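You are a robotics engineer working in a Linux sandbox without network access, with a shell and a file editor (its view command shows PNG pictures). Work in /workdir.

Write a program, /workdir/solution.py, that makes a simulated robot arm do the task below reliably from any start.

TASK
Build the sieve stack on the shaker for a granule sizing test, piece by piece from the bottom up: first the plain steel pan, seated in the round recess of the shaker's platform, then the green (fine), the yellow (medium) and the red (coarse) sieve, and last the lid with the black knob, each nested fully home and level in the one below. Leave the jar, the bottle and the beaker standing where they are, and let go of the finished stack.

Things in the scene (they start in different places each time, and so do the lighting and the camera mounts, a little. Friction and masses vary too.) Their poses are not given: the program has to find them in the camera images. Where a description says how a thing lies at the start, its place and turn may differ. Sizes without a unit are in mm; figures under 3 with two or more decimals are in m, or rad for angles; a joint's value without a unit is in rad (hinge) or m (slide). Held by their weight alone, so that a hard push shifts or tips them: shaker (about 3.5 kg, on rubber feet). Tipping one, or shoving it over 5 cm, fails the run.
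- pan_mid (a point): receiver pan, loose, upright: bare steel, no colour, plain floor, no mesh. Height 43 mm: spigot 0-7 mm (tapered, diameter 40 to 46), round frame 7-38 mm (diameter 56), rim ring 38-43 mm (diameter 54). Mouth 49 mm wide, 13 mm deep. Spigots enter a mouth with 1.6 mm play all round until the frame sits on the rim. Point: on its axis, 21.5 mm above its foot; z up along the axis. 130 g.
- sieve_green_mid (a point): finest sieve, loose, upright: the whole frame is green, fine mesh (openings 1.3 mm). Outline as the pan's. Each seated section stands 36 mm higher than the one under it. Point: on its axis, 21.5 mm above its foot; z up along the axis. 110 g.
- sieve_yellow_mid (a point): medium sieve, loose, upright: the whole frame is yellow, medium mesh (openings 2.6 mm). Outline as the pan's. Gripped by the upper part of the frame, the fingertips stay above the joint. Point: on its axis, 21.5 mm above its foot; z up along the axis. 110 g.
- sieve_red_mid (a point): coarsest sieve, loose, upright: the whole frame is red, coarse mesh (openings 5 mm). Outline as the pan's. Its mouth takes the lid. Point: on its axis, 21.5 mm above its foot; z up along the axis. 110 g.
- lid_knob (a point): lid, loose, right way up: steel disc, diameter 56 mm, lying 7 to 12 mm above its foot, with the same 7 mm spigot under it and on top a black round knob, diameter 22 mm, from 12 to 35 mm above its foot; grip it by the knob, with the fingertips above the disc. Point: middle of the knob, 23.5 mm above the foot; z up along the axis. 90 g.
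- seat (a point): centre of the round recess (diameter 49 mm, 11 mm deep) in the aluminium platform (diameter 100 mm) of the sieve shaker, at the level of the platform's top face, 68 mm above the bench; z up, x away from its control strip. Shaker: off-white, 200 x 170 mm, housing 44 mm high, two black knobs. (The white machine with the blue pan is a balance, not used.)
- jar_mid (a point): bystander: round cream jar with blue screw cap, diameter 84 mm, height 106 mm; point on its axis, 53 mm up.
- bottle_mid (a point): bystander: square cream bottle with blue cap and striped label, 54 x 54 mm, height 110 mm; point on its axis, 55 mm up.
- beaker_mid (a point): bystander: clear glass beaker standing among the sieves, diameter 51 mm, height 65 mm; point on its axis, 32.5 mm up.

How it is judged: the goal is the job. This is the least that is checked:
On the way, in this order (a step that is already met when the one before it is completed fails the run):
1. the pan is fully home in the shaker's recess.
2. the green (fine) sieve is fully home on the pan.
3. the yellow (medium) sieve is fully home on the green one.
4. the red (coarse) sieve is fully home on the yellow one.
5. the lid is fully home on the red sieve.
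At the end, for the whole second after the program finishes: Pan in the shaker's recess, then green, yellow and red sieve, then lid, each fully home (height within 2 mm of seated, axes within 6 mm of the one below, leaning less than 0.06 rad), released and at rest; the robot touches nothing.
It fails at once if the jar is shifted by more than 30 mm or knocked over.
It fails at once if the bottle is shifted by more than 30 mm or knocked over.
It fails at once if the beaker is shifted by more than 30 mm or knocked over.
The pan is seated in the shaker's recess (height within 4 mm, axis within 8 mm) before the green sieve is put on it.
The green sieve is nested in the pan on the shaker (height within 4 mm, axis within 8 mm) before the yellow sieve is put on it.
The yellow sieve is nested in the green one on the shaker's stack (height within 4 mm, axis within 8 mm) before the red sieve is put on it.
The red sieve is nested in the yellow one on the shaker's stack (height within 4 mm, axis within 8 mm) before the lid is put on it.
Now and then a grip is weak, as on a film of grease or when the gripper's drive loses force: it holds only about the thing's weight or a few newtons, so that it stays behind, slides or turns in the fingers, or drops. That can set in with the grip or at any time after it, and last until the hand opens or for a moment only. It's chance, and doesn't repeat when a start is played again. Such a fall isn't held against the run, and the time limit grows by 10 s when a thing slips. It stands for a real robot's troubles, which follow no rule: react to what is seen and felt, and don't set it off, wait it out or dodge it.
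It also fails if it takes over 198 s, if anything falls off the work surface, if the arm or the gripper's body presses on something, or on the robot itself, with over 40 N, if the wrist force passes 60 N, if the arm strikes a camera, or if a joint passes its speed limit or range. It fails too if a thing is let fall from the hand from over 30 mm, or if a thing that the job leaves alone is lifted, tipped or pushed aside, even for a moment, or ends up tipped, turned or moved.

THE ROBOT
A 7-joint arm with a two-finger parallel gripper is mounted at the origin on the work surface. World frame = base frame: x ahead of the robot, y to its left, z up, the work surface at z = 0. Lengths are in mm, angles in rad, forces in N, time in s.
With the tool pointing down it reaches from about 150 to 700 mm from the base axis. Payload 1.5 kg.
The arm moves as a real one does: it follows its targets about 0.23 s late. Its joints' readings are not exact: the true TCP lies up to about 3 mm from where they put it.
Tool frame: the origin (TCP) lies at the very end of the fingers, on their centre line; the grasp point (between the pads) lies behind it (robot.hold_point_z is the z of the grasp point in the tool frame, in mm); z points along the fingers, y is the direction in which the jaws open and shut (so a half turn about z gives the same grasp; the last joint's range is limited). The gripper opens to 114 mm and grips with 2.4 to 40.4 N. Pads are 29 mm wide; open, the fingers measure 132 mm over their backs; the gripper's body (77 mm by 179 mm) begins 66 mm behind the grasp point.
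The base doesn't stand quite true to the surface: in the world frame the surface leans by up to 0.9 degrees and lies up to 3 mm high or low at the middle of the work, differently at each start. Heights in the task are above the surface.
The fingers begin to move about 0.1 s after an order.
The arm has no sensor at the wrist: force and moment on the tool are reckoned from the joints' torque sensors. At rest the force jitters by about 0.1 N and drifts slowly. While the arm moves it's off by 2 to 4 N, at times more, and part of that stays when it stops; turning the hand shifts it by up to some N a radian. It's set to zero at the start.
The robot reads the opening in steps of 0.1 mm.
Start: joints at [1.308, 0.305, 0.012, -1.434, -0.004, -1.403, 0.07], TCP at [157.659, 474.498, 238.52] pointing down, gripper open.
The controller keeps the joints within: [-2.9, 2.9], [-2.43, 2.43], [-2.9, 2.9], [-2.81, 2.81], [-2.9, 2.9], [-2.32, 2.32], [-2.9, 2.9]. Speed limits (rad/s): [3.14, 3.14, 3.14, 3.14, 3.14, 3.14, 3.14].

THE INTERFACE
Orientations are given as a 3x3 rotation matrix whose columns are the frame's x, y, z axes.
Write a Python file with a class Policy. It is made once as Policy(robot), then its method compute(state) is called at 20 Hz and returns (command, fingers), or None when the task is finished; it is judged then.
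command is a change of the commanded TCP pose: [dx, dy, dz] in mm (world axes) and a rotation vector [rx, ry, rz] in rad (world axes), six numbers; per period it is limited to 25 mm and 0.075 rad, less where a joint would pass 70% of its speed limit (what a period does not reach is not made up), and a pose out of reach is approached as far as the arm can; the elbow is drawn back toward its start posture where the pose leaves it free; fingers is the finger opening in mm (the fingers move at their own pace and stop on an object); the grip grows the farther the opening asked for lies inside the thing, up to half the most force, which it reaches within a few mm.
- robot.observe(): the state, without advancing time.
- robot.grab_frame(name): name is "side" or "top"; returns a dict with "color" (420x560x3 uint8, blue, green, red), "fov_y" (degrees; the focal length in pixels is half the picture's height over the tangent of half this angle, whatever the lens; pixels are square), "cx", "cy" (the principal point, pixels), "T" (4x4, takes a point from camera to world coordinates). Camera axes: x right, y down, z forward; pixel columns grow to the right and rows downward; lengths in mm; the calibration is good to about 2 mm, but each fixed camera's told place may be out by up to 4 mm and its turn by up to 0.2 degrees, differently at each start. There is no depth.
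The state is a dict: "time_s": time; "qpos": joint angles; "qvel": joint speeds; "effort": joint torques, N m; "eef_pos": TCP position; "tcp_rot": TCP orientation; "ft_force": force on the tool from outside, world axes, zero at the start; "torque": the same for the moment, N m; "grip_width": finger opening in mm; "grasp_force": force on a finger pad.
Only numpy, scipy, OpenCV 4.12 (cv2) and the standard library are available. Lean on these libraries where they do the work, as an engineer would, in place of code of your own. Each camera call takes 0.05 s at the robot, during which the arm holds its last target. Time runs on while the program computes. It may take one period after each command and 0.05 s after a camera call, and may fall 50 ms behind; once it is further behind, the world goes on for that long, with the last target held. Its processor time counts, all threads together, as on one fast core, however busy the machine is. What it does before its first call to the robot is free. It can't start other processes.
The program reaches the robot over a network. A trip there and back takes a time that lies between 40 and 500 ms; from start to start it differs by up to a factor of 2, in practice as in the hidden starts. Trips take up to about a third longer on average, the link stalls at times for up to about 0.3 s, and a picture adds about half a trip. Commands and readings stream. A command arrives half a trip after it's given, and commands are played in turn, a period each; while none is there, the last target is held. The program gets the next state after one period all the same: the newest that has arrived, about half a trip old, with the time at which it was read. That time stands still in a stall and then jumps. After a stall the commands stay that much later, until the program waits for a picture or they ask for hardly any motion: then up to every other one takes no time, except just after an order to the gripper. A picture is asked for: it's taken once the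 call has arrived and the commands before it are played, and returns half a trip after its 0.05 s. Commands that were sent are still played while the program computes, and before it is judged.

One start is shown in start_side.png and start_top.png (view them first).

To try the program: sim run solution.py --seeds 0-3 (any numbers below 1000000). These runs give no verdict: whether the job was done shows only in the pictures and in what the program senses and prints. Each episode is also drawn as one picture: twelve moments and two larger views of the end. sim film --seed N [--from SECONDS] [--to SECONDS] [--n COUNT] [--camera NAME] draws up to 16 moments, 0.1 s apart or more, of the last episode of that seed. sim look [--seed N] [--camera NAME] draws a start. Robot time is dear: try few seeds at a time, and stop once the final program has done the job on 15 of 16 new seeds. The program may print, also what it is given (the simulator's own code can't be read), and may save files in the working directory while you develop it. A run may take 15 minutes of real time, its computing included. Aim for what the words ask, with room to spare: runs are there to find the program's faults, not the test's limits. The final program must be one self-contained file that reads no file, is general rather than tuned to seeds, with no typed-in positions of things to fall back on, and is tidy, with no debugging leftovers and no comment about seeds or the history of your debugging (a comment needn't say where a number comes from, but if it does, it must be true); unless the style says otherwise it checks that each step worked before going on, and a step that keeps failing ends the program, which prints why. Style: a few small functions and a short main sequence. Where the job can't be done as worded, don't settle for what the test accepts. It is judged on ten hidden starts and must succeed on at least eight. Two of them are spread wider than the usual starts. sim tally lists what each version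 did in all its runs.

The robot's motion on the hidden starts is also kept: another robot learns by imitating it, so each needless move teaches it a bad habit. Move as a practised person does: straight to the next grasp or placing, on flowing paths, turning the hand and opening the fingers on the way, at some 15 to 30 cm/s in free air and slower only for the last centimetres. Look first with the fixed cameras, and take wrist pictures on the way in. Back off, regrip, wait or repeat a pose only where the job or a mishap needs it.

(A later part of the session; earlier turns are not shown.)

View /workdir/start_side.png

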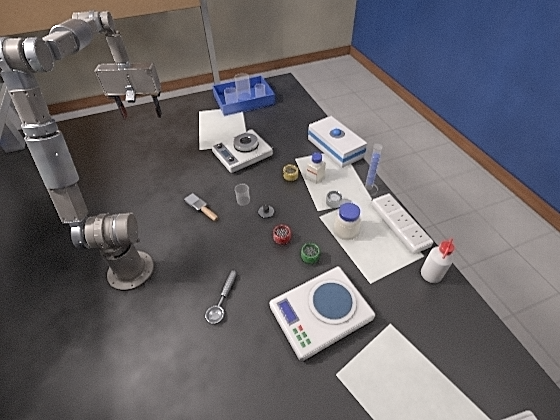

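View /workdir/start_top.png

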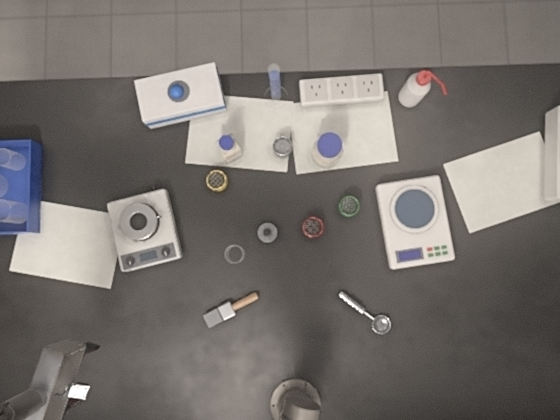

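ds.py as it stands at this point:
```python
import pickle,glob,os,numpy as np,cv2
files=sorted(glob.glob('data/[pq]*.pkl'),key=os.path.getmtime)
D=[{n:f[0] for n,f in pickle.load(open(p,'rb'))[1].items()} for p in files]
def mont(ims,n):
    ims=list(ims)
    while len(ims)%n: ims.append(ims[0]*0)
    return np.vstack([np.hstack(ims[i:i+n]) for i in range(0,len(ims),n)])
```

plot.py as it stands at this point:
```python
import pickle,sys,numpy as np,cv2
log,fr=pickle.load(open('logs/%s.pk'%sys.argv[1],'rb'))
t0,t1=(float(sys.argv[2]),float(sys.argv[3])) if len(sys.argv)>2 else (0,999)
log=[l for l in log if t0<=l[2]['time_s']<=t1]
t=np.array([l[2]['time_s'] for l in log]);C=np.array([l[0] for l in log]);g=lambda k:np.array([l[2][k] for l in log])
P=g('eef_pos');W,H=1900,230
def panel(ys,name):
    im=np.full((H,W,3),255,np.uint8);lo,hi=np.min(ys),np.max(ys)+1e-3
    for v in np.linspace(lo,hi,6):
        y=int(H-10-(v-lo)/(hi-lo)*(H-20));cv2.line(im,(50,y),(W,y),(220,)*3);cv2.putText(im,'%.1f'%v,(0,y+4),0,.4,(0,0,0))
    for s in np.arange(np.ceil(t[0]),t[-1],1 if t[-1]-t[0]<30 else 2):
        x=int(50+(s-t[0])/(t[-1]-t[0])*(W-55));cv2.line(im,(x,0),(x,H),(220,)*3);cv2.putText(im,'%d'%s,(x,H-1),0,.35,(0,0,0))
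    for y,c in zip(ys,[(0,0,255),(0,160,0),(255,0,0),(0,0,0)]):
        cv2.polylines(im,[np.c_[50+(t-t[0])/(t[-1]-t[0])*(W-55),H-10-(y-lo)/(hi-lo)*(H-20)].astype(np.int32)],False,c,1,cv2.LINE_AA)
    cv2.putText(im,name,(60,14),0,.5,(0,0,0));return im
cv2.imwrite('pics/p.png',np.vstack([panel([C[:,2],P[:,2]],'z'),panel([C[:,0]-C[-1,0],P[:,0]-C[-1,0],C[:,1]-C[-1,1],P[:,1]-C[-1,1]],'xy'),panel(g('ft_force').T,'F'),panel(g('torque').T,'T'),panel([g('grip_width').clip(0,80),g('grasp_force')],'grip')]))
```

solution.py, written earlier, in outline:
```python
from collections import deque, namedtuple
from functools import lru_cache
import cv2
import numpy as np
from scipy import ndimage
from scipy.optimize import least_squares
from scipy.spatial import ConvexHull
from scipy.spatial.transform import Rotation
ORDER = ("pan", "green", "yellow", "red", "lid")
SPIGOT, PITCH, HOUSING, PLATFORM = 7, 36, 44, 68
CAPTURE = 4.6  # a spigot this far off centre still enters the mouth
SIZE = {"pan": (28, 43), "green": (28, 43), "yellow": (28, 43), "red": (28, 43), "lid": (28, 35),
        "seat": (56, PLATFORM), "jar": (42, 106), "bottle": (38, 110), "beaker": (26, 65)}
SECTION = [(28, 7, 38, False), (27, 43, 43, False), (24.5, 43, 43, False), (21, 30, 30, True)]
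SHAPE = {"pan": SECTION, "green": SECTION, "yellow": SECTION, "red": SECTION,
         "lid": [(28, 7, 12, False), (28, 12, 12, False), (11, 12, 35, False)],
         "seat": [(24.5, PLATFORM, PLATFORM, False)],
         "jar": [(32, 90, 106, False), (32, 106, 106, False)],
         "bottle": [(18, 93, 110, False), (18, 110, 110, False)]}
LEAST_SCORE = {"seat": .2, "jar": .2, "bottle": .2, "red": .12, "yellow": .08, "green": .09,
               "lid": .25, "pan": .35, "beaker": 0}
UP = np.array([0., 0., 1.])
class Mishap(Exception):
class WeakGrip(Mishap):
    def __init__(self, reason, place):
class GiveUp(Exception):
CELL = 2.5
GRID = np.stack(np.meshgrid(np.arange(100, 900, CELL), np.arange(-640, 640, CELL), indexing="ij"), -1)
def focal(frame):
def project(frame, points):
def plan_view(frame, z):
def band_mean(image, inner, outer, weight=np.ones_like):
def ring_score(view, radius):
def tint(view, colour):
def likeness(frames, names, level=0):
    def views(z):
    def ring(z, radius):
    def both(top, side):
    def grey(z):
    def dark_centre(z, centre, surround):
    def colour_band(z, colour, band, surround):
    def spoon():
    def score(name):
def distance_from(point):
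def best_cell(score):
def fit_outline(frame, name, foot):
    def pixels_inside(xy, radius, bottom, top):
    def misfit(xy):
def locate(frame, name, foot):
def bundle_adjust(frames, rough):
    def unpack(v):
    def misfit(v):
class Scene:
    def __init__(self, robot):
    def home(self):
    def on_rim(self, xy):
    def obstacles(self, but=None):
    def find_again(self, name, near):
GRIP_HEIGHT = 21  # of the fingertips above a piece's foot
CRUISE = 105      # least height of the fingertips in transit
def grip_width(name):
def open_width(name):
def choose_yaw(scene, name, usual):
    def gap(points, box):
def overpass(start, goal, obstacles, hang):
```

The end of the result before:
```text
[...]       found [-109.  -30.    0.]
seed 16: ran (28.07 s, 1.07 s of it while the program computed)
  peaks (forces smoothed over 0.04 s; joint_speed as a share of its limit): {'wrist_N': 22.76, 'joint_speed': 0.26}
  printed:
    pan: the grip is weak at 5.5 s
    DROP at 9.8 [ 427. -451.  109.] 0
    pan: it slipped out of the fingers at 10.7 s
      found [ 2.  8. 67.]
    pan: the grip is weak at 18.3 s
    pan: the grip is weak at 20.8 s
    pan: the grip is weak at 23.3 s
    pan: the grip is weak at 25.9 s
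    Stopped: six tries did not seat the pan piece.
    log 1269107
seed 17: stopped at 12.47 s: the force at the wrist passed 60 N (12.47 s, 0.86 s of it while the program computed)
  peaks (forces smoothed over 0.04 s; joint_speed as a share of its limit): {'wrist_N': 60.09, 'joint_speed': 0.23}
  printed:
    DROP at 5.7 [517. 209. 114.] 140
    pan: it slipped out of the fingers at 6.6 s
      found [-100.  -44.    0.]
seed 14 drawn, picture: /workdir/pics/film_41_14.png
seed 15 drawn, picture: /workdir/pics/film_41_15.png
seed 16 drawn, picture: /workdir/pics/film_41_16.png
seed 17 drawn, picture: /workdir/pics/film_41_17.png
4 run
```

```bash
cd /workdir; python3 - <<'E'
import pickle,cv2,numpy as np
from ds import mont
import solution as S
ims=[]
for k,i,p in ((1257930,2,None),(1270982,2,None),(1260551,4,None),(1269107,2,None)):
  log,fr=pickle.load(open('logs/%d.pk'%k,'rb'))
  sc=S.Scene(type('R',(),{'grab_frame':lambda s,n:fr[n=='side']})())
  for f in fr[i:i+2]:
    u=S.project(f,sc.feet['seat']+(0,0,70))
    ims.append(cv2.resize(cv2.getRectSubPix(f['color'],(160,160),tuple(u.round())),None,fx=3,fy=3,interpolation=cv2.INTER_CUBIC))
cv2.imwrite('pics/m.png',mont(ims,4))
E
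python3 plot.py 1257930 24 29; sim film --seed 15 --from 7 --to 13.8 --n 12;  sim film --seed 17 --from 5.7 --to 12.4 --n 12; ls -t pics | head -4
```

View /workdir/pics/m.png

View /workdir/pics/film_41_15.png

View /workdir/pics/film_41_17.png

```text
picture: /workdir/pics/part_0_15.png
picture: /workdir/pics/part_1_17.png
part_1_17.png
part_0_15.png
p.png
m.png
```

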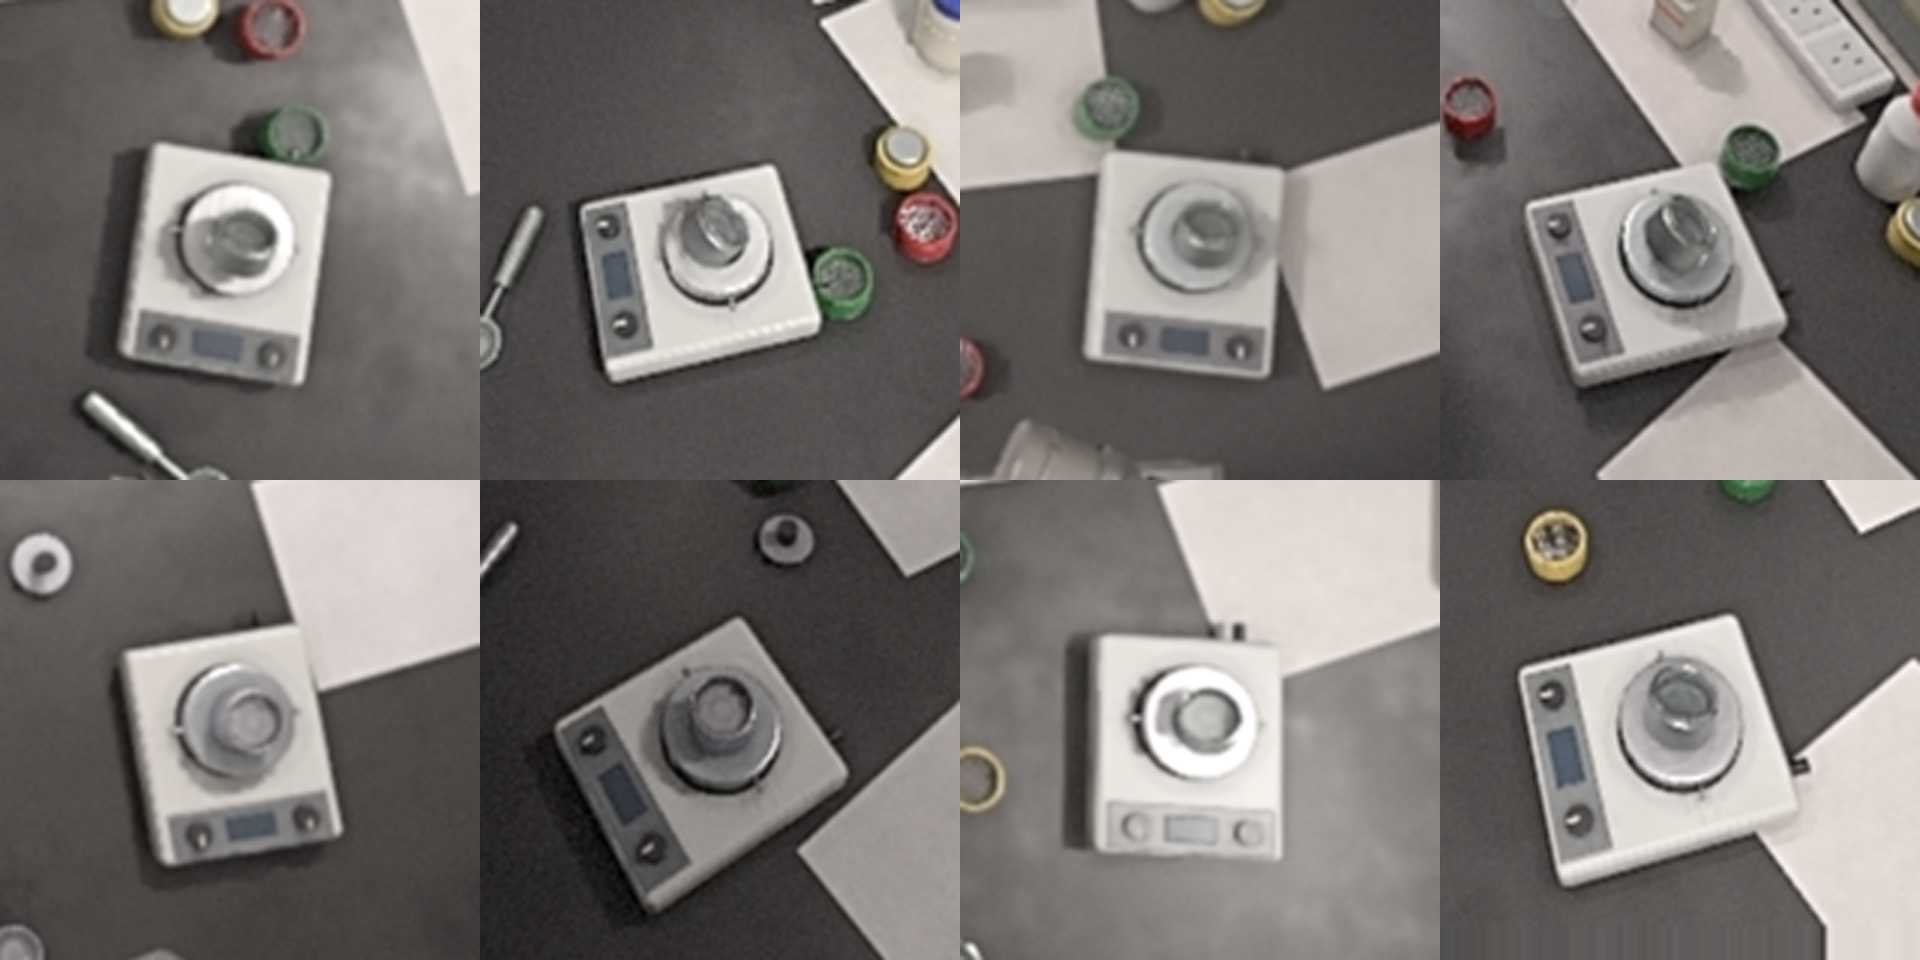

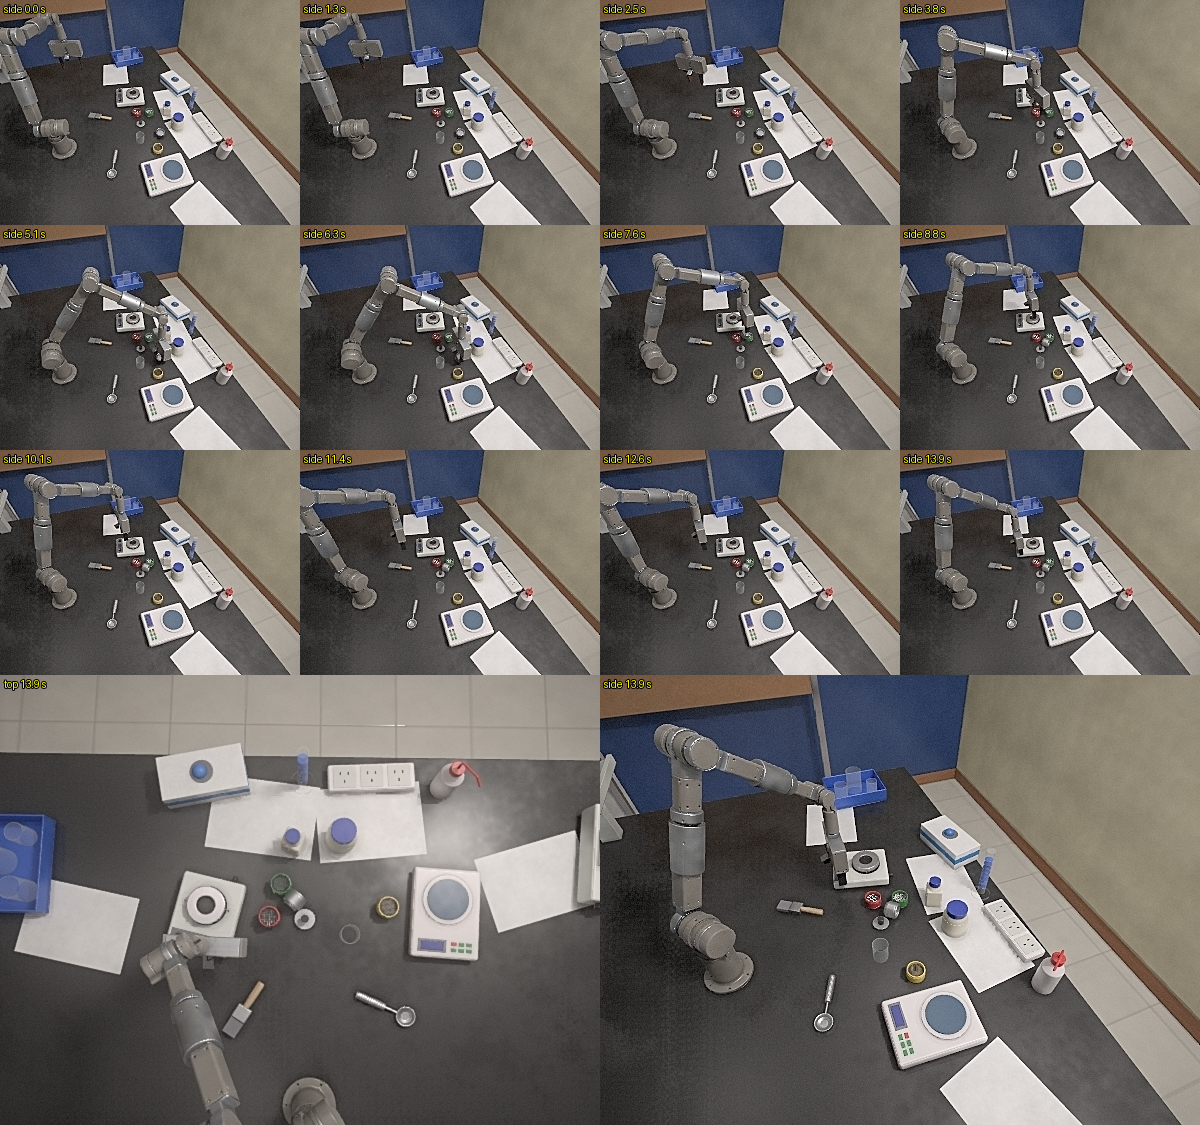

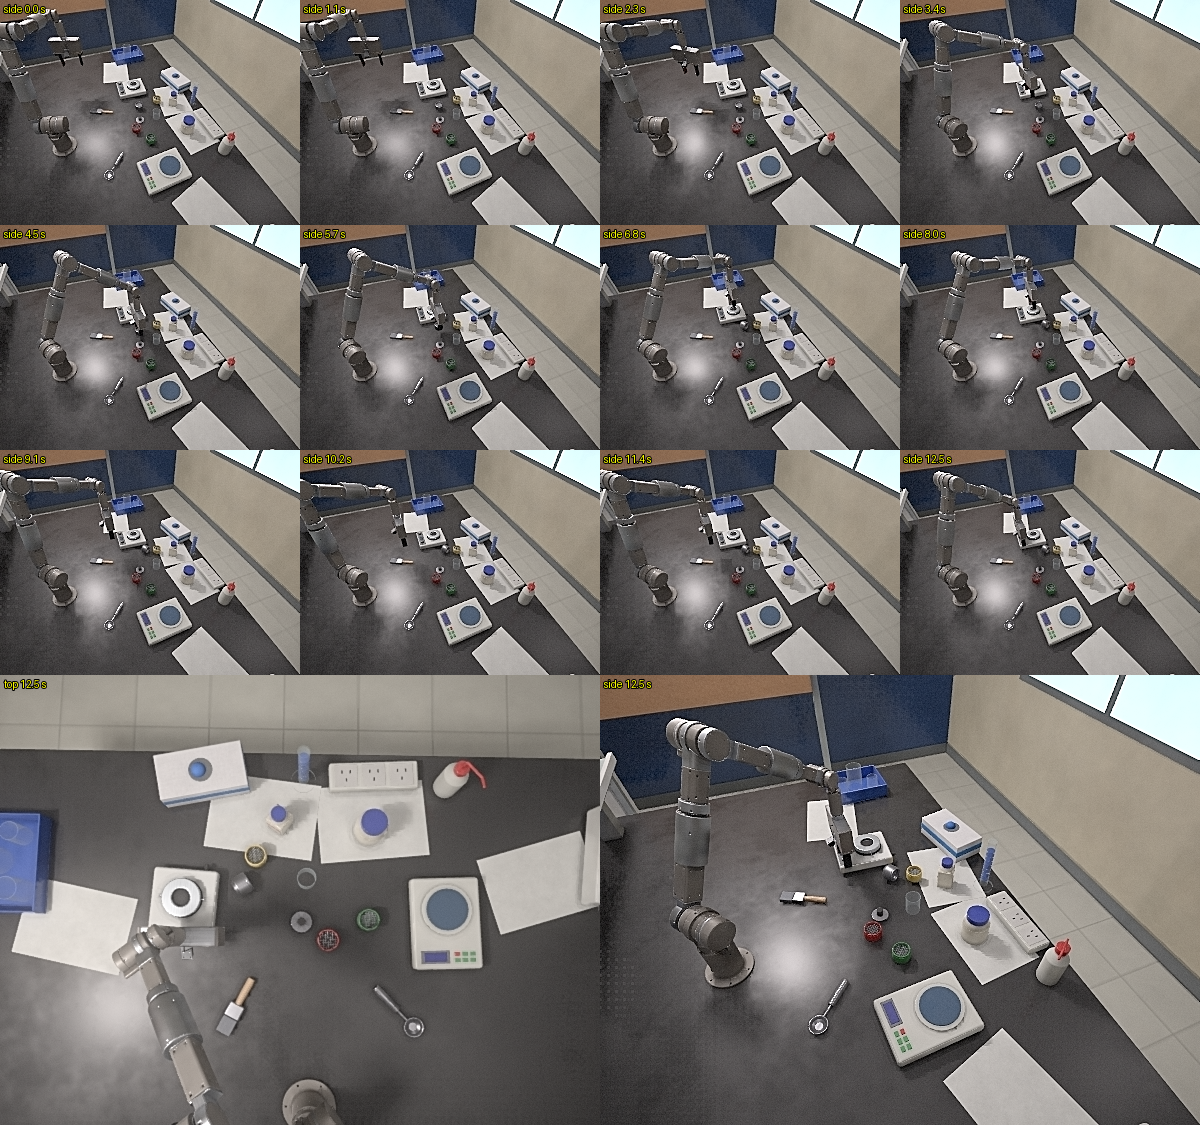

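```bash
cd /workdir; cat > tr.py <<'E'
import pickle,sys,numpy as np
np.set_printoptions(suppress=True,linewidth=200,precision=1)
for a in sys.argv[1:]:
    k,t0,t1=a.split(':');log,fr=pickle.load(open('logs/%s.pk'%k,'rb'))
    L=[l for l in log if float(t0)<=l[2]['time_s']<=float(t1)];e=L[-1][2]['eef_pos'];W=np.median([np.r_[l[2]['ft_force'],l[2]['torque']] for l in L[:8]],0)
    print(a)
    for c,f,s in L[::2]:
        w=np.r_[s['ft_force'],s['torque']]-W
        print('%.2f'%s['time_s'],c-e,s['eef_pos']-e,w[:3],np.array([-w[4]-.185*w[0],w[3]-.185*w[1]])*1000,f,'%.1f %.1f'%(s['grip_width'],s['grasp_force']))
E
python3 tr.py 1257930:8.3:10.6 1270982:11:13.4 1257930:16.4:18.6 1259437:10:12.4 1269107:17.4:18.7
```

```text
1257930:8.3:10.6
8.30 [-3.6 -0.  17.4] [23.3 64.6 39.1] [-0.2 -0.9 -0.6] [ 93.  407.6] 48 55.4 20.2
8.38 [-3.6 -0.  17.1] [14.5 45.6 40.3] [ 0.9  0.  -0.1] [-367.6  -14.5] 48 55.4 20.2
8.50 [-3.6 -0.  15.1] [ 5.1 23.1 39.6] [0.4 0.3 0.1] [-268.7 -157.5] 48 55.4 20.2
8.59 [-3.6 -0.  13.1] [ 0.  11.  36.3] [ 0.8  0.2 -0.7] [-405.9 -201.9] 48 55.4 20.2
8.69 [-3.6 -0.  11.1] [-1.4  2.7 31.5] [ 0.2 -0.3 -0.3] [-163.    23.6] 48 55.4 20.2
8.79 [-3.6 -0.   9.1] [-1.8  0.6 25.9] [-0.1  0.3 -0.3] [42.1 31.9] 48 55.4 20.2
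8.89 [-3.6 -0.   7.1] [-2.3  0.5 21.5] [-1.   0.2 -0.3] [454.1  -7. ] 48 55.4 20.2
8.99 [-3.6 -0.   5.1] [-2.6  0.4 18.9] [0.4 0.3 0.9] [-30.2 167.7] 48 55.4 20.2
9.09 [-3.6 -0.   4.1] [-2.9  0.3 16.7] [0.4 0.1 1.3] [ -9.1 357.2] 48 55.4 20.2
9.20 [-3.6 -0.   4.1] [-3.1  0.3 14.4] [ 0.5 -0.6  1.2] [-81.1 577.4] 48 55.4 20.2
9.28 [-3.6 -0.   4.1] [-3.2  0.2 12.6] [-0.3 -0.5  1.1] [241.1 531.7] 48 55.4 20.2
9.39 [-3.6 -0.   2.5] [-3.4  0.1 10.4] [ 0.  -0.6  0.3] [ 92.8 439.6] 48 55.4 20.2
9.49 [-3.6 -0.   0.5] [-3.4  0.   8.4] [-0.1 -1.2  0.2] [142.5 727.8] 48 55.4 20.2
9.60 [-3.6 -0.  -1.5] [-3.5  0.   6.3] [-0.1 -0.2  0. ] [115.4 267.6] 48 55.4 20.2
9.69 [-3.6 -0.  -2.8] [-3.5 -0.   5.2] [-0.3  0.   0.6] [277.5 242.8] 48 55.7 10.3
9.77 [-3.6 -0.  -3.1] [-3.1 -0.   4.9] [-0.3 -0.5  1.2] [407.8 471.5] 48 55.7 9.7
9.89 [-3.6 -0.  -3.7] [-2.6  0.1  4.3] [ 0.2 -0.9  1. ] [278.3 405.2] 48 55.7 9.6
9.99 [-3.6 -0.  -4.4] [-2.4  0.2  3.6] [0.1 0.1 1.7] [380.7  38.5] 48 55.7 9.6
10.09 [-3.6 -0.  -5.4] [-2.   0.1  2.4] [ 0.7 -0.4  3.3] [152.1  72.5] 48 55.4 20.2
10.20 [-3.   0.  -5.4] [-1.3  0.1  1.5] [1.8 0.3 7.8] [-243.9   11. ] 48 55.4 20.2
10.29 [-2.4  0.  -5.4] [-0.6 -0.   0.8] [2.  0.6 7.8] [-220.3 -122.5] 48 55.4 20.2
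10.40 [-1.8  0.  -5.4] [-0.4  0.   0.4] [ 1.8  0.3 11.1] [-238.4  322.9] 48 55.4 20.2
10.49 [-1.4  0.  -5.3] [-0.2  0.   0.2] [ 1.6  1.  12.5] [-193.   185.2] 48 55.4 20.2
10.58 [-1.   0.  -4.7] [0. 0. 0.] [ 1.4  0.9 15. ] [-102.7  355.3] 48 55.4 20.2
1270982:11:13.4
11.00 [-4.1  0.   6.7] [-4.   1.3 20. ] [0.4 0.4 0.1] [-111.5  -75.3] 48 55.4 20.2
11.12 [-4.1  0.   4.7] [-3.2  0.7 18.5] [-0.1 -0.  -0.3] [49.3  2.2] 48 55.4 20.2
11.22 [-4.1  0.   3.7] [-2.9  0.2 17.6] [0.1 0.1 0.7] [-48.9 -18.7] 48 55.4 20.2
11.31 [-4.1  0.   3.7] [-2.9  0.  15.7] [ 0.4  0.6 -0.5] [  -5.6 -131. ] 48 55.4 20.2
11.42 [-4.1  0.   3.7] [-3.7  0.3 12.8] [ 0.5 -0.8  0.5] [-164.9  144.8] 48 55.4 20.2
11.51 [-4.1  0.   2.6] [-4.   0.2 10.6] [-0.8 -0.3  0.5] [76.1 57.9] 48 55.4 20.2
11.62 [-4.1  0.   0.6] [-4.1  0.1  8.2] [ 0.1 -0.2 -0.1] [ 0.5 40.2] 48 55.4 20.2
11.71 [-4.1  0.  -1.4] [-4.2  0.1  6.3] [-0.3 -0.8  0.5] [-49.3 165.8] 48 55.4 20.2
11.82 [-4.1  0.  -3.3] [-4.2  0.1  4.7] [ 0.5 -1.6  0.2] [-136.8  300.2] 48 55.4 20.2
11.93 [-4.1  0.  -3.9] [-4.2  0.   4.1] [ 0.8 -1.1 -0.1] [-160.5  196.4] 48 55.4 20.2
12.02 [-4.1  0.  -4.3] [-4.2  0.   3.7] [ 0.8 -1.   0. ] [-141.   182.1] 48 55.4 20.2
12.12 [-4.1  0.  -4.9] [-4.  -0.   3.1] [ 0.7 -0.8  0.5] [-32.9 167.4] 48 55.4 20.2
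12.22 [-4.   0.  -5.3] [-3.6 -0.   2.7] [0.1 0.1 4. ] [-100.8   23.1] 48 55.4 20.2
12.32 [-3.8  0.  -5.7] [-3.1 -0.   2.3] [-0.7  0.2  7.2] [-82.6 -55.6] 48 55.4 20.2
12.42 [-3.5 -0.  -5.7] [-2.6 -0.1  1.9] [-1.1  0.9 10.1] [-134.6 -134.9] 48 55.4 20.2
12.52 [-3.1 -0.  -5.7] [-2.  -0.   1.4] [-0.7  0.9 10.3] [-111.5 -191.2] 48 55.4 20.2
12.62 [-2.7 -0.  -5.7] [-1.5 -0.1  1.1] [ 0.3  0.3 10.8] [-195.6  -84.3] 48 55.4 20.2
12.72 [-2.3 -0.  -5.6] [-1.1 -0.   0.8] [-0.   0.8 11.5] [-126.  -174.2] 48 55.4 20.2
12.79 [-1.9 -0.  -5.5] [-0.9 -0.1  0.7] [-0.6  0.2 11.7] [-97.7 -44.9] 48 55.4 20.2
12.93 [-1.6 -0.  -5. ] [-0.7 -0.1  0.5] [-1.   0.  13.1] [-199.5  -23.4] 48 55.4 20.2
13.03 [-1.3 -0.  -4.6] [-0.5 -0.   0.4] [-0.6  0.4 12.3] [-193.2 -107.9] 48 55.4 20.2
13.12 [-1.1 -0.  -4.3] [-0.4 -0.   0.4] [-0.8  0.3 12.8] [-208.4  -66.1] 48 55.4 20.2
13.22 [-0.8 -0.  -3.9] [-0.2 -0.   0.2] [-1.1 -0.3 12.8] [-124.1   22.3] 48 55.4 20.2
13.29 [-0.6 -0.  -3.3] [-0. -0.  0.] [-0.1 -0.4 13.8] [-330.8   25.7] 48 55.4 20.2
1257930:16.4:18.6
16.45 [-4.3  2.8 17.3] [13.8 18.2 35.3] [-0.6  0.7 -1.1] [ 129.1 -602.1] 48 55.4 20.2
16.55 [-4.3  2.8 16.2] [ 3.9 10.  32.1] [-0.1 -0.8 -0.2] [-106.9  198.1] 48 55.4 20.2
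16.65 [-4.3  2.8 14.2] [ 0.1  5.8 27.4] [-0.5  0.6  0.6] [ 297.4 -140.7] 48 55.4 20.2
16.74 [-4.3  2.8 12.2] [-1.6  4.1 24.3] [ 0.3  0.3 -0.5] [-26.9 -74.1] 48 55.4 20.2
16.85 [-4.3  2.8 10.2] [-2.8  3.1 22. ] [-0.6 -0.3  0.2] [324.5 280. ] 48 55.4 20.2
16.94 [-4.3  2.8  8.2] [-3.5  2.6 20.3] [ 0.1 -0.3  0.1] [ 66.5 263.1] 48 55.4 20.2
17.05 [-4.3  2.8  6.2] [-3.8  2.3 17.8] [-0.3 -0.9 -0.2] [231.2 437.6] 48 55.4 20.2
17.13 [-4.3  2.8  4.2] [-3.8  2.6 15.8] [-0.9 -0.2 -0.5] [450.  142.1] 48 55.4 20.2
17.24 [-4.3  2.8  4.2] [-4.   2.7 13.2] [-0.9  0.3 -0.9] [ 396.  -190.6] 48 55.4 20.2
17.35 [-4.3  2.8  3.2] [-3.6  2.5 11.2] [-0.1  0.5  0.8] [ 309.8 -210.6] 48 55.4 20.2
17.44 [-4.3  2.8  1.4] [-3.7  2.5  9.2] [-0.2 -0.5 -0. ] [376.5 107. ] 48 55.4 20.2
17.55 [-4.3  2.8 -0.6] [-4.1  2.3  7. ] [ 0.8 -1.3  1. ] [-75.1 284.8] 48 55.4 20.2
17.62 [-4.3  2.8 -1.6] [-4.   1.6  6.4] [ 0.6 -1.6  2.5] [-19.9 271.6] 48 55.4 20.2
17.74 [-4.3  2.4 -2.4] [-4.3  1.1  5.6] [-0.2 -1.7  3.3] [110.5 198.3] 48 55.4 20.2
17.85 [-4.4  1.9 -3.3] [-4.7  0.5  4.5] [-0.8 -0.7  5.6] [369.9 -55.4] 48 55.4 20.2
17.94 [-4.4  1.5 -3.7] [-4.3  0.4  3.4] [-0.5 -0.6  7.2] [237.4 -95.2] 48 55.4 20.2
18.02 [-4.3  1.1 -3.7] [-4.1  0.3  2.3] [-0.  -2.1  7.8] [107.4 403.1] 48 55.4 20.2
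18.15 [-4.   0.9 -3.7] [-2.7  0.1  1.4] [ 0.9 -1.1  8.6] [96.3  0.4] 48 55.4 20.2
18.24 [-3.4  0.6 -3.7] [-1.8  0.   0.9] [ 0.8 -0.3  9.2] [ 314.3 -298.4] 48 55.4 20.2
18.34 [-2.8  0.5 -3.7] [-1.  -0.   0.5] [ 1.4 -0.5 10.7] [ 244.9 -120.8] 48 55.4 20.2
18.45 [-2.2  0.3 -3.6] [-0.4 -0.   0.2] [ 1.4 -1.6 11.7] [309.1 348.7] 48 55.4 20.2
18.55 [-0.1 -0.   1.1] [-0.1 -0.   0.1] [ 0.8 -1.9 12. ] [541.4 374.2] 77 55.4 20.2
1259437:10:12.4
10.01 [ 1.  -1.7 14.8] [  2.7 -24.7  42.2] [ 0.1  1.1 -0.4] [  63.8 -192.4] 48 55.3 20.2
10.08 [ 1.  -1.7 12.8] [  1.2 -14.6  38.5] [-1.   0.4  1.2] [108.4  14. ] 48 55.3 20.2
10.21 [ 1.  -1.7 10.8] [ 0.3 -6.6 29.9] [-0.3  0.  -0.1] [ 48.4 -26.6] 48 55.3 20.2
10.31 [ 1.  -1.7  8.8] [ 0.4 -3.9 24.3] [ 0.5 -0.1 -0.6] [-59.8 -23.4] 48 55.3 20.2
10.41 [ 1.  -1.7  6.8] [ 0.4 -2.5 20.8] [-0.1 -0.1 -0.2] [48.6 -9.3] 48 55.3 20.2
10.52 [ 1.  -1.7  5.8] [ 0.7 -1.6 18.9] [ 0.1 -0.5  0.8] [-47.1  97.7] 48 55.3 20.2
10.59 [ 1.  -1.7  5.8] [ 1.4 -1.4 17.9] [0.  0.3 0.7] [-25.3 -53.4] 48 55.3 20.2
10.72 [ 1.  -1.7  5.8] [ 2.3 -0.9 16.5] [ 0.2 -0.5  0.4] [-25.7  73.4] 48 55.3 20.2
10.81 [ 1.  -1.7  5.8] [ 2.5 -0.6 15. ] [-0.1  0.2  0.3] [ 46.7 -77.5] 48 55.3 20.2
10.92 [ 1.  -1.7  5.8] [ 1.8 -1.  12.2] [ 0.3 -0.2  0.2] [-35.  -15.9] 48 55.3 20.2
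11.02 [ 1.  -1.7  4.1] [ 1.2 -1.7  9.7] [0.5 1.7 1.2] [-150.9 -292.7] 48 55.3 20.2
11.02 [ 1.  -1.7  3.7] [ 1.2 -1.7  9.7] [0.5 1.7 1.2] [-150.9 -292.7] 48 55.3 20.2
11.02 [ 1.  -1.7  3.7] [ 1.2 -1.7  9.7] [0.5 1.7 1.2] [-150.9 -292.7] 48 55.3 20.2
11.31 [ 1.  -1.7  1.7] [ 0.6 -1.9  6.3] [-0.2  1.1 -0.4] [  92.9 -258.2] 48 55.3 20.2
11.42 [ 1.  -1.7  0.1] [ 0.7 -1.8  6.1] [-0.1  1.  -0.5] [  79.1 -252.8] 48 55.3 20.2
11.52 [ 1.  -1.7 -0. ] [ 0.8 -1.7  6. ] [-0.4  0.7 -0.6] [ 107.1 -196.6] 48 55.3 20.2
11.62 [ 1.  -1.7 -0.6] [ 0.8 -1.5  5.4] [ 0.4  0.3 -0.2] [-69.1 -82.5] 48 55.3 20.2
11.71 [ 1.  -1.7 -1.3] [ 0.7 -1.3  4.7] [-0.1  0.3  0.5] [-16.2 -47.2] 48 55.3 20.2
11.82 [ 1.  -1.7 -2.4] [ 0.5 -0.9  3.6] [-0.7  0.4  1.5] [-23.5   6. ] 48 55.3 20.2
11.92 [ 1.  -1.7 -3.7] [ 0.2 -0.5  2.3] [-1.2  0.6  1.7] [ 6.9 22.5] 48 55.3 20.2
12.01 [ 1.  -1.7 -4.6] [-0.  -0.3  1.4] [-2.   0.2  2.6] [ 83.3 126.8] 48 55.3 20.2
12.12 [ 1.  -1.7 -5.5] [-0.2 -0.1  0.5] [-3.3  0.6  3.6] [186.8 121.6] 48 55.3 20.2
12.22 [ 0.7 -1.2 -5.7] [-0.1 -0.   0.3] [-3.2  1.3  5.7] [ 63.4 -26.2] 48 55.3 20.2
12.32 [ 0.5 -0.9 -5.9] [-0.   0.   0.1] [-3.8  1.   9.2] [-28.5 -20.7] 48 55.3 20.2
1269107:17.4:18.7
17.42 [-0.2  0.8 -0. ] [-0.   0.   0.3] [-0.2 -0.2 -1.1] [32.4 29.5] 48 58.6 19.5
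17.52 [-0.2  0.8 -0. ] [0.  0.  0.3] [ 0.  -0.1 -0.4] [-11.2  12.3] 48 58.6 19.5
17.63 [-0.2  0.8 -0. ] [0.  0.  0.3] [ 0.1 -0.   0.2] [-13.4  -0.2] 48 58.6 19.6
17.73 [-0.2  0.8 -0. ] [ 0.  -0.   0.2] [ 0.  -0.1  0.9] [29.4 59.6] 48 58.6 19.6
17.83 [-0.2  0.8 -0. ] [0.  0.  0.2] [-0.1 -0.3  1.7] [36.7 53.6] 48 58.6 19.7
17.93 [-0.2  0.8 -0. ] [0.  0.  0.1] [ 0.2 -0.7  2.5] [ 1.3 84.2] 48 58.6 19.7
18.02 [-0.2  0.8 -0. ] [0.  0.  0.1] [-0.2 -0.5  3.1] [42.  10.7] 48 58.6 19.8
18.13 [-0.2  0.8 -0. ] [0.  0.  0.1] [ 0.2 -0.2  3.9] [-52.9  -4.5] 48 58.6 19.8
18.23 [-0.2  0.8 -0. ] [0. 0. 0.] [-0.5 -0.3  3.5] [54.8 17.5] 48 58.6 19.8
18.32 [-0.2  0.8 -0. ] [-0.  0.  0.] [ 0.1 -0.4  4.4] [-35.4  51.9] 48 58.6 19.8
18.43 [-0.2  0.8 -0. ] [0. 0. 0.] [-0.1  0.   4.6] [-5.1 -2.1] 48 58.6 19.8
18.52 [-0.2  0.8 -0. ] [-0.  0.  0.] [-0.3 -0.1  5. ] [18.  32.7] 48 58.6 19.9
18.63 [0. 0. 1.] [0. 0. 0.] [-0.3 -0.1  5.3] [-15.1   1.1] 77 58.6 19.9
```

```bash
cd /workdir; cat > creep.py <<'E'
import pickle,glob,os,sys,numpy as np
np.set_printoptions(suppress=True,linewidth=200,precision=1)
for p in sorted(glob.glob('logs/*.pk'),key=os.path.getmtime)[-int(sys.argv[1]):]:
    log,fr=pickle.load(open(p,'rb'));out=[]
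    P=np.array([l[2]['eef_pos'] for l in log]);F=np.array([l[2]['ft_force'][2] for l in log])
    for i in range(60,len(log)):
        if log[i-1][1] in(48,14) and log[i][1] in(77,43) and P[i,2]>60:
            b=np.median(F[i-55:i-35]);j=i
            while F[j-1]-b>5:j-=1
            out.append('%.1f/%.1f'%(np.linalg.norm((P[i]-P[j])[:2]),P[j,2]-P[i,2]))
    r=np.hypot(*P[:,:2].T);L=np.hypot(r,P[:,2]+116);print(p,*out,'reach %.0f at %.1f'%(L.max(),log[L.argmax()][2]['time_s']),P[L.argmax()])
E
python3 creep.py 16
```

```text
logs/1266462.pk 0.0/0.1 0.0/0.0 0.0/0.1 0.0/0.0 0.9/0.3 reach 726 at 16.7 [688.8 -16.2 112.1]
logs/1265133.pk 0.0/0.0 0.0/0.0 0.0/0.1 0.0/0.1 0.0/0.0 reach 742 at 53.7 [ 466.5 -449.6  245.9]
logs/1267226.pk 0.1/0.2 0.0/0.0 0.0/0.0 0.4/0.5 0.0/0.0 reach 676 at 75.7 [404.  394.6 256.2]
logs/1244908.pk 0.6/0.5 0.1/0.2 0.1/0.1 0.3/0.2 0.1/0.1 reach 741 at 72.1 [453.6 450.1 258.7]
logs/1273408.pk 0.0/0.0 1.2/0.2 1.2/0.3 0.0/0.0 0.1/0.0 reach 806 at 48.7 [660.2 278.1 254.1]
logs/1255552.pk 0.0/0.0 0.0/0.0 0.0/0.1 0.0/0.0 0.0/0.0 0.0/0.0 0.0/0.0 reach 693 at 20.2 [ 628.3 -198.6   98.6]
logs/1248666.pk 0.0/0.0 0.0/0.0 0.0/0.0 0.0/0.0 0.6/0.3 0.3/0.2 reach 711 at 13.1 [ 647.1 -213.2   86.8]
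logs/1260671.pk 0.0/0.0 0.0/0.1 1.3/0.2 0.0/0.0 0.0/0.0 1.1/0.2 0.0/0.0 reach 710 at 12.4 [677.6 104.9  67.6]
logs/1259437.pk 0.1/0.3 0.0/0.0 0.0/0.0 0.0/0.0 0.5/0.2 reach 729 at 53.2 [462.6 424.7 253.6]
logs/1269152.pk 0.0/0.0 0.0/0.1 0.0/0.0 0.0/0.0 0.1/0.0 0.0/0.0 reach 774 at 54.9 [ 507.8 -443.   265.3]
logs/1277294.pk 0.0/0.0 0.0/0.0 0.0/0.0 0.0/0.0 0.9/0.3 reach 739 at 51.3 [476.2 412.2 271.4]
logs/1271221.pk 0.0/0.0 0.0/0.0 0.0/0.0 0.0/0.0 0.0/0.0 reach 639 at 32.3 [545.3 257.1  94.6]
logs/1257930.pk 1.3/1.6 4.7/4.5 4.0/6.0 0.0/0.0 0.0/0.0 0.0/0.0 0.0/0.0 reach 712 at 47.6 [ 602.  -308.8  104.3]
logs/1270982.pk 3.3/2.5 0.2/0.1 1.1/0.7 reach 764 at 37.7 [ 603.2 -368.9  173.9]
logs/1260551.pk 0.0/0.0 0.0/0.0 0.0/0.0 reach 651 at 7.2 [ 600.8 -123.   101.5]
logs/1269107.pk 4.3/2.0 0.0/0.1 0.0/0.0 0.0/0.0 0.0/0.0 reach 661 at 10.2 [ 427.8 -448.1  113.1]
```

```bash
cd /workdir; python3 - <<'E'
import pickle,numpy as np
L=pickle.load(open('data/L.pk','rb'))
s=np.array([l['seat'] for l in L]);print(np.c_[s,np.hypot(*s.T),np.degrees(np.arctan2(s[:,1],s[:,0]))].round()[np.argsort(np.hypot(*s.T))])
p=np.array([l[n] for l in L for n in ('pan','red','lid','green','yellow')]);print(p.min(0),p.max(0),np.sort(np.hypot(*p.T)).round()[[0,1,2,-4,-3,-2,-1]])
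E
```

```text
[[ 412. -268.  492.  -33.]
 [ 392. -300.  494.  -37.]
 [ 380.  328.  502.   41.]
 [ 462. -258.  529.  -29.]
 [ 402.  400.  567.   45.]
 [ 475. -320.  573.  -34.]
 [ 418.  395.  575.   43.]
 [ 488. -310.  578.  -32.]
 [ 512.  278.  583.   28.]
 [ 425. -408.  589.  -44.]
 [ 485. -355.  601.  -36.]
 [ 425. -452.  621.  -47.]
 [ 462.  422.  626.   42.]
 [ 475.  412.  629.   41.]
 [ 530.  345.  632.   33.]
 [ 500. -392.  636.  -38.]
 [ 452.  452.  640.   45.]
 [ 468. -450.  649.  -44.]
 [ 628.  232.  669.   20.]
 [ 510. -442.  675.  -41.]
 [ 598. -372.  704.  -32.]
 [ 655.  272.  709.   23.]]
[ 370.  -247.5] [690. 250.] [421. 424. 429. 673. 678. 682. 690.]
```

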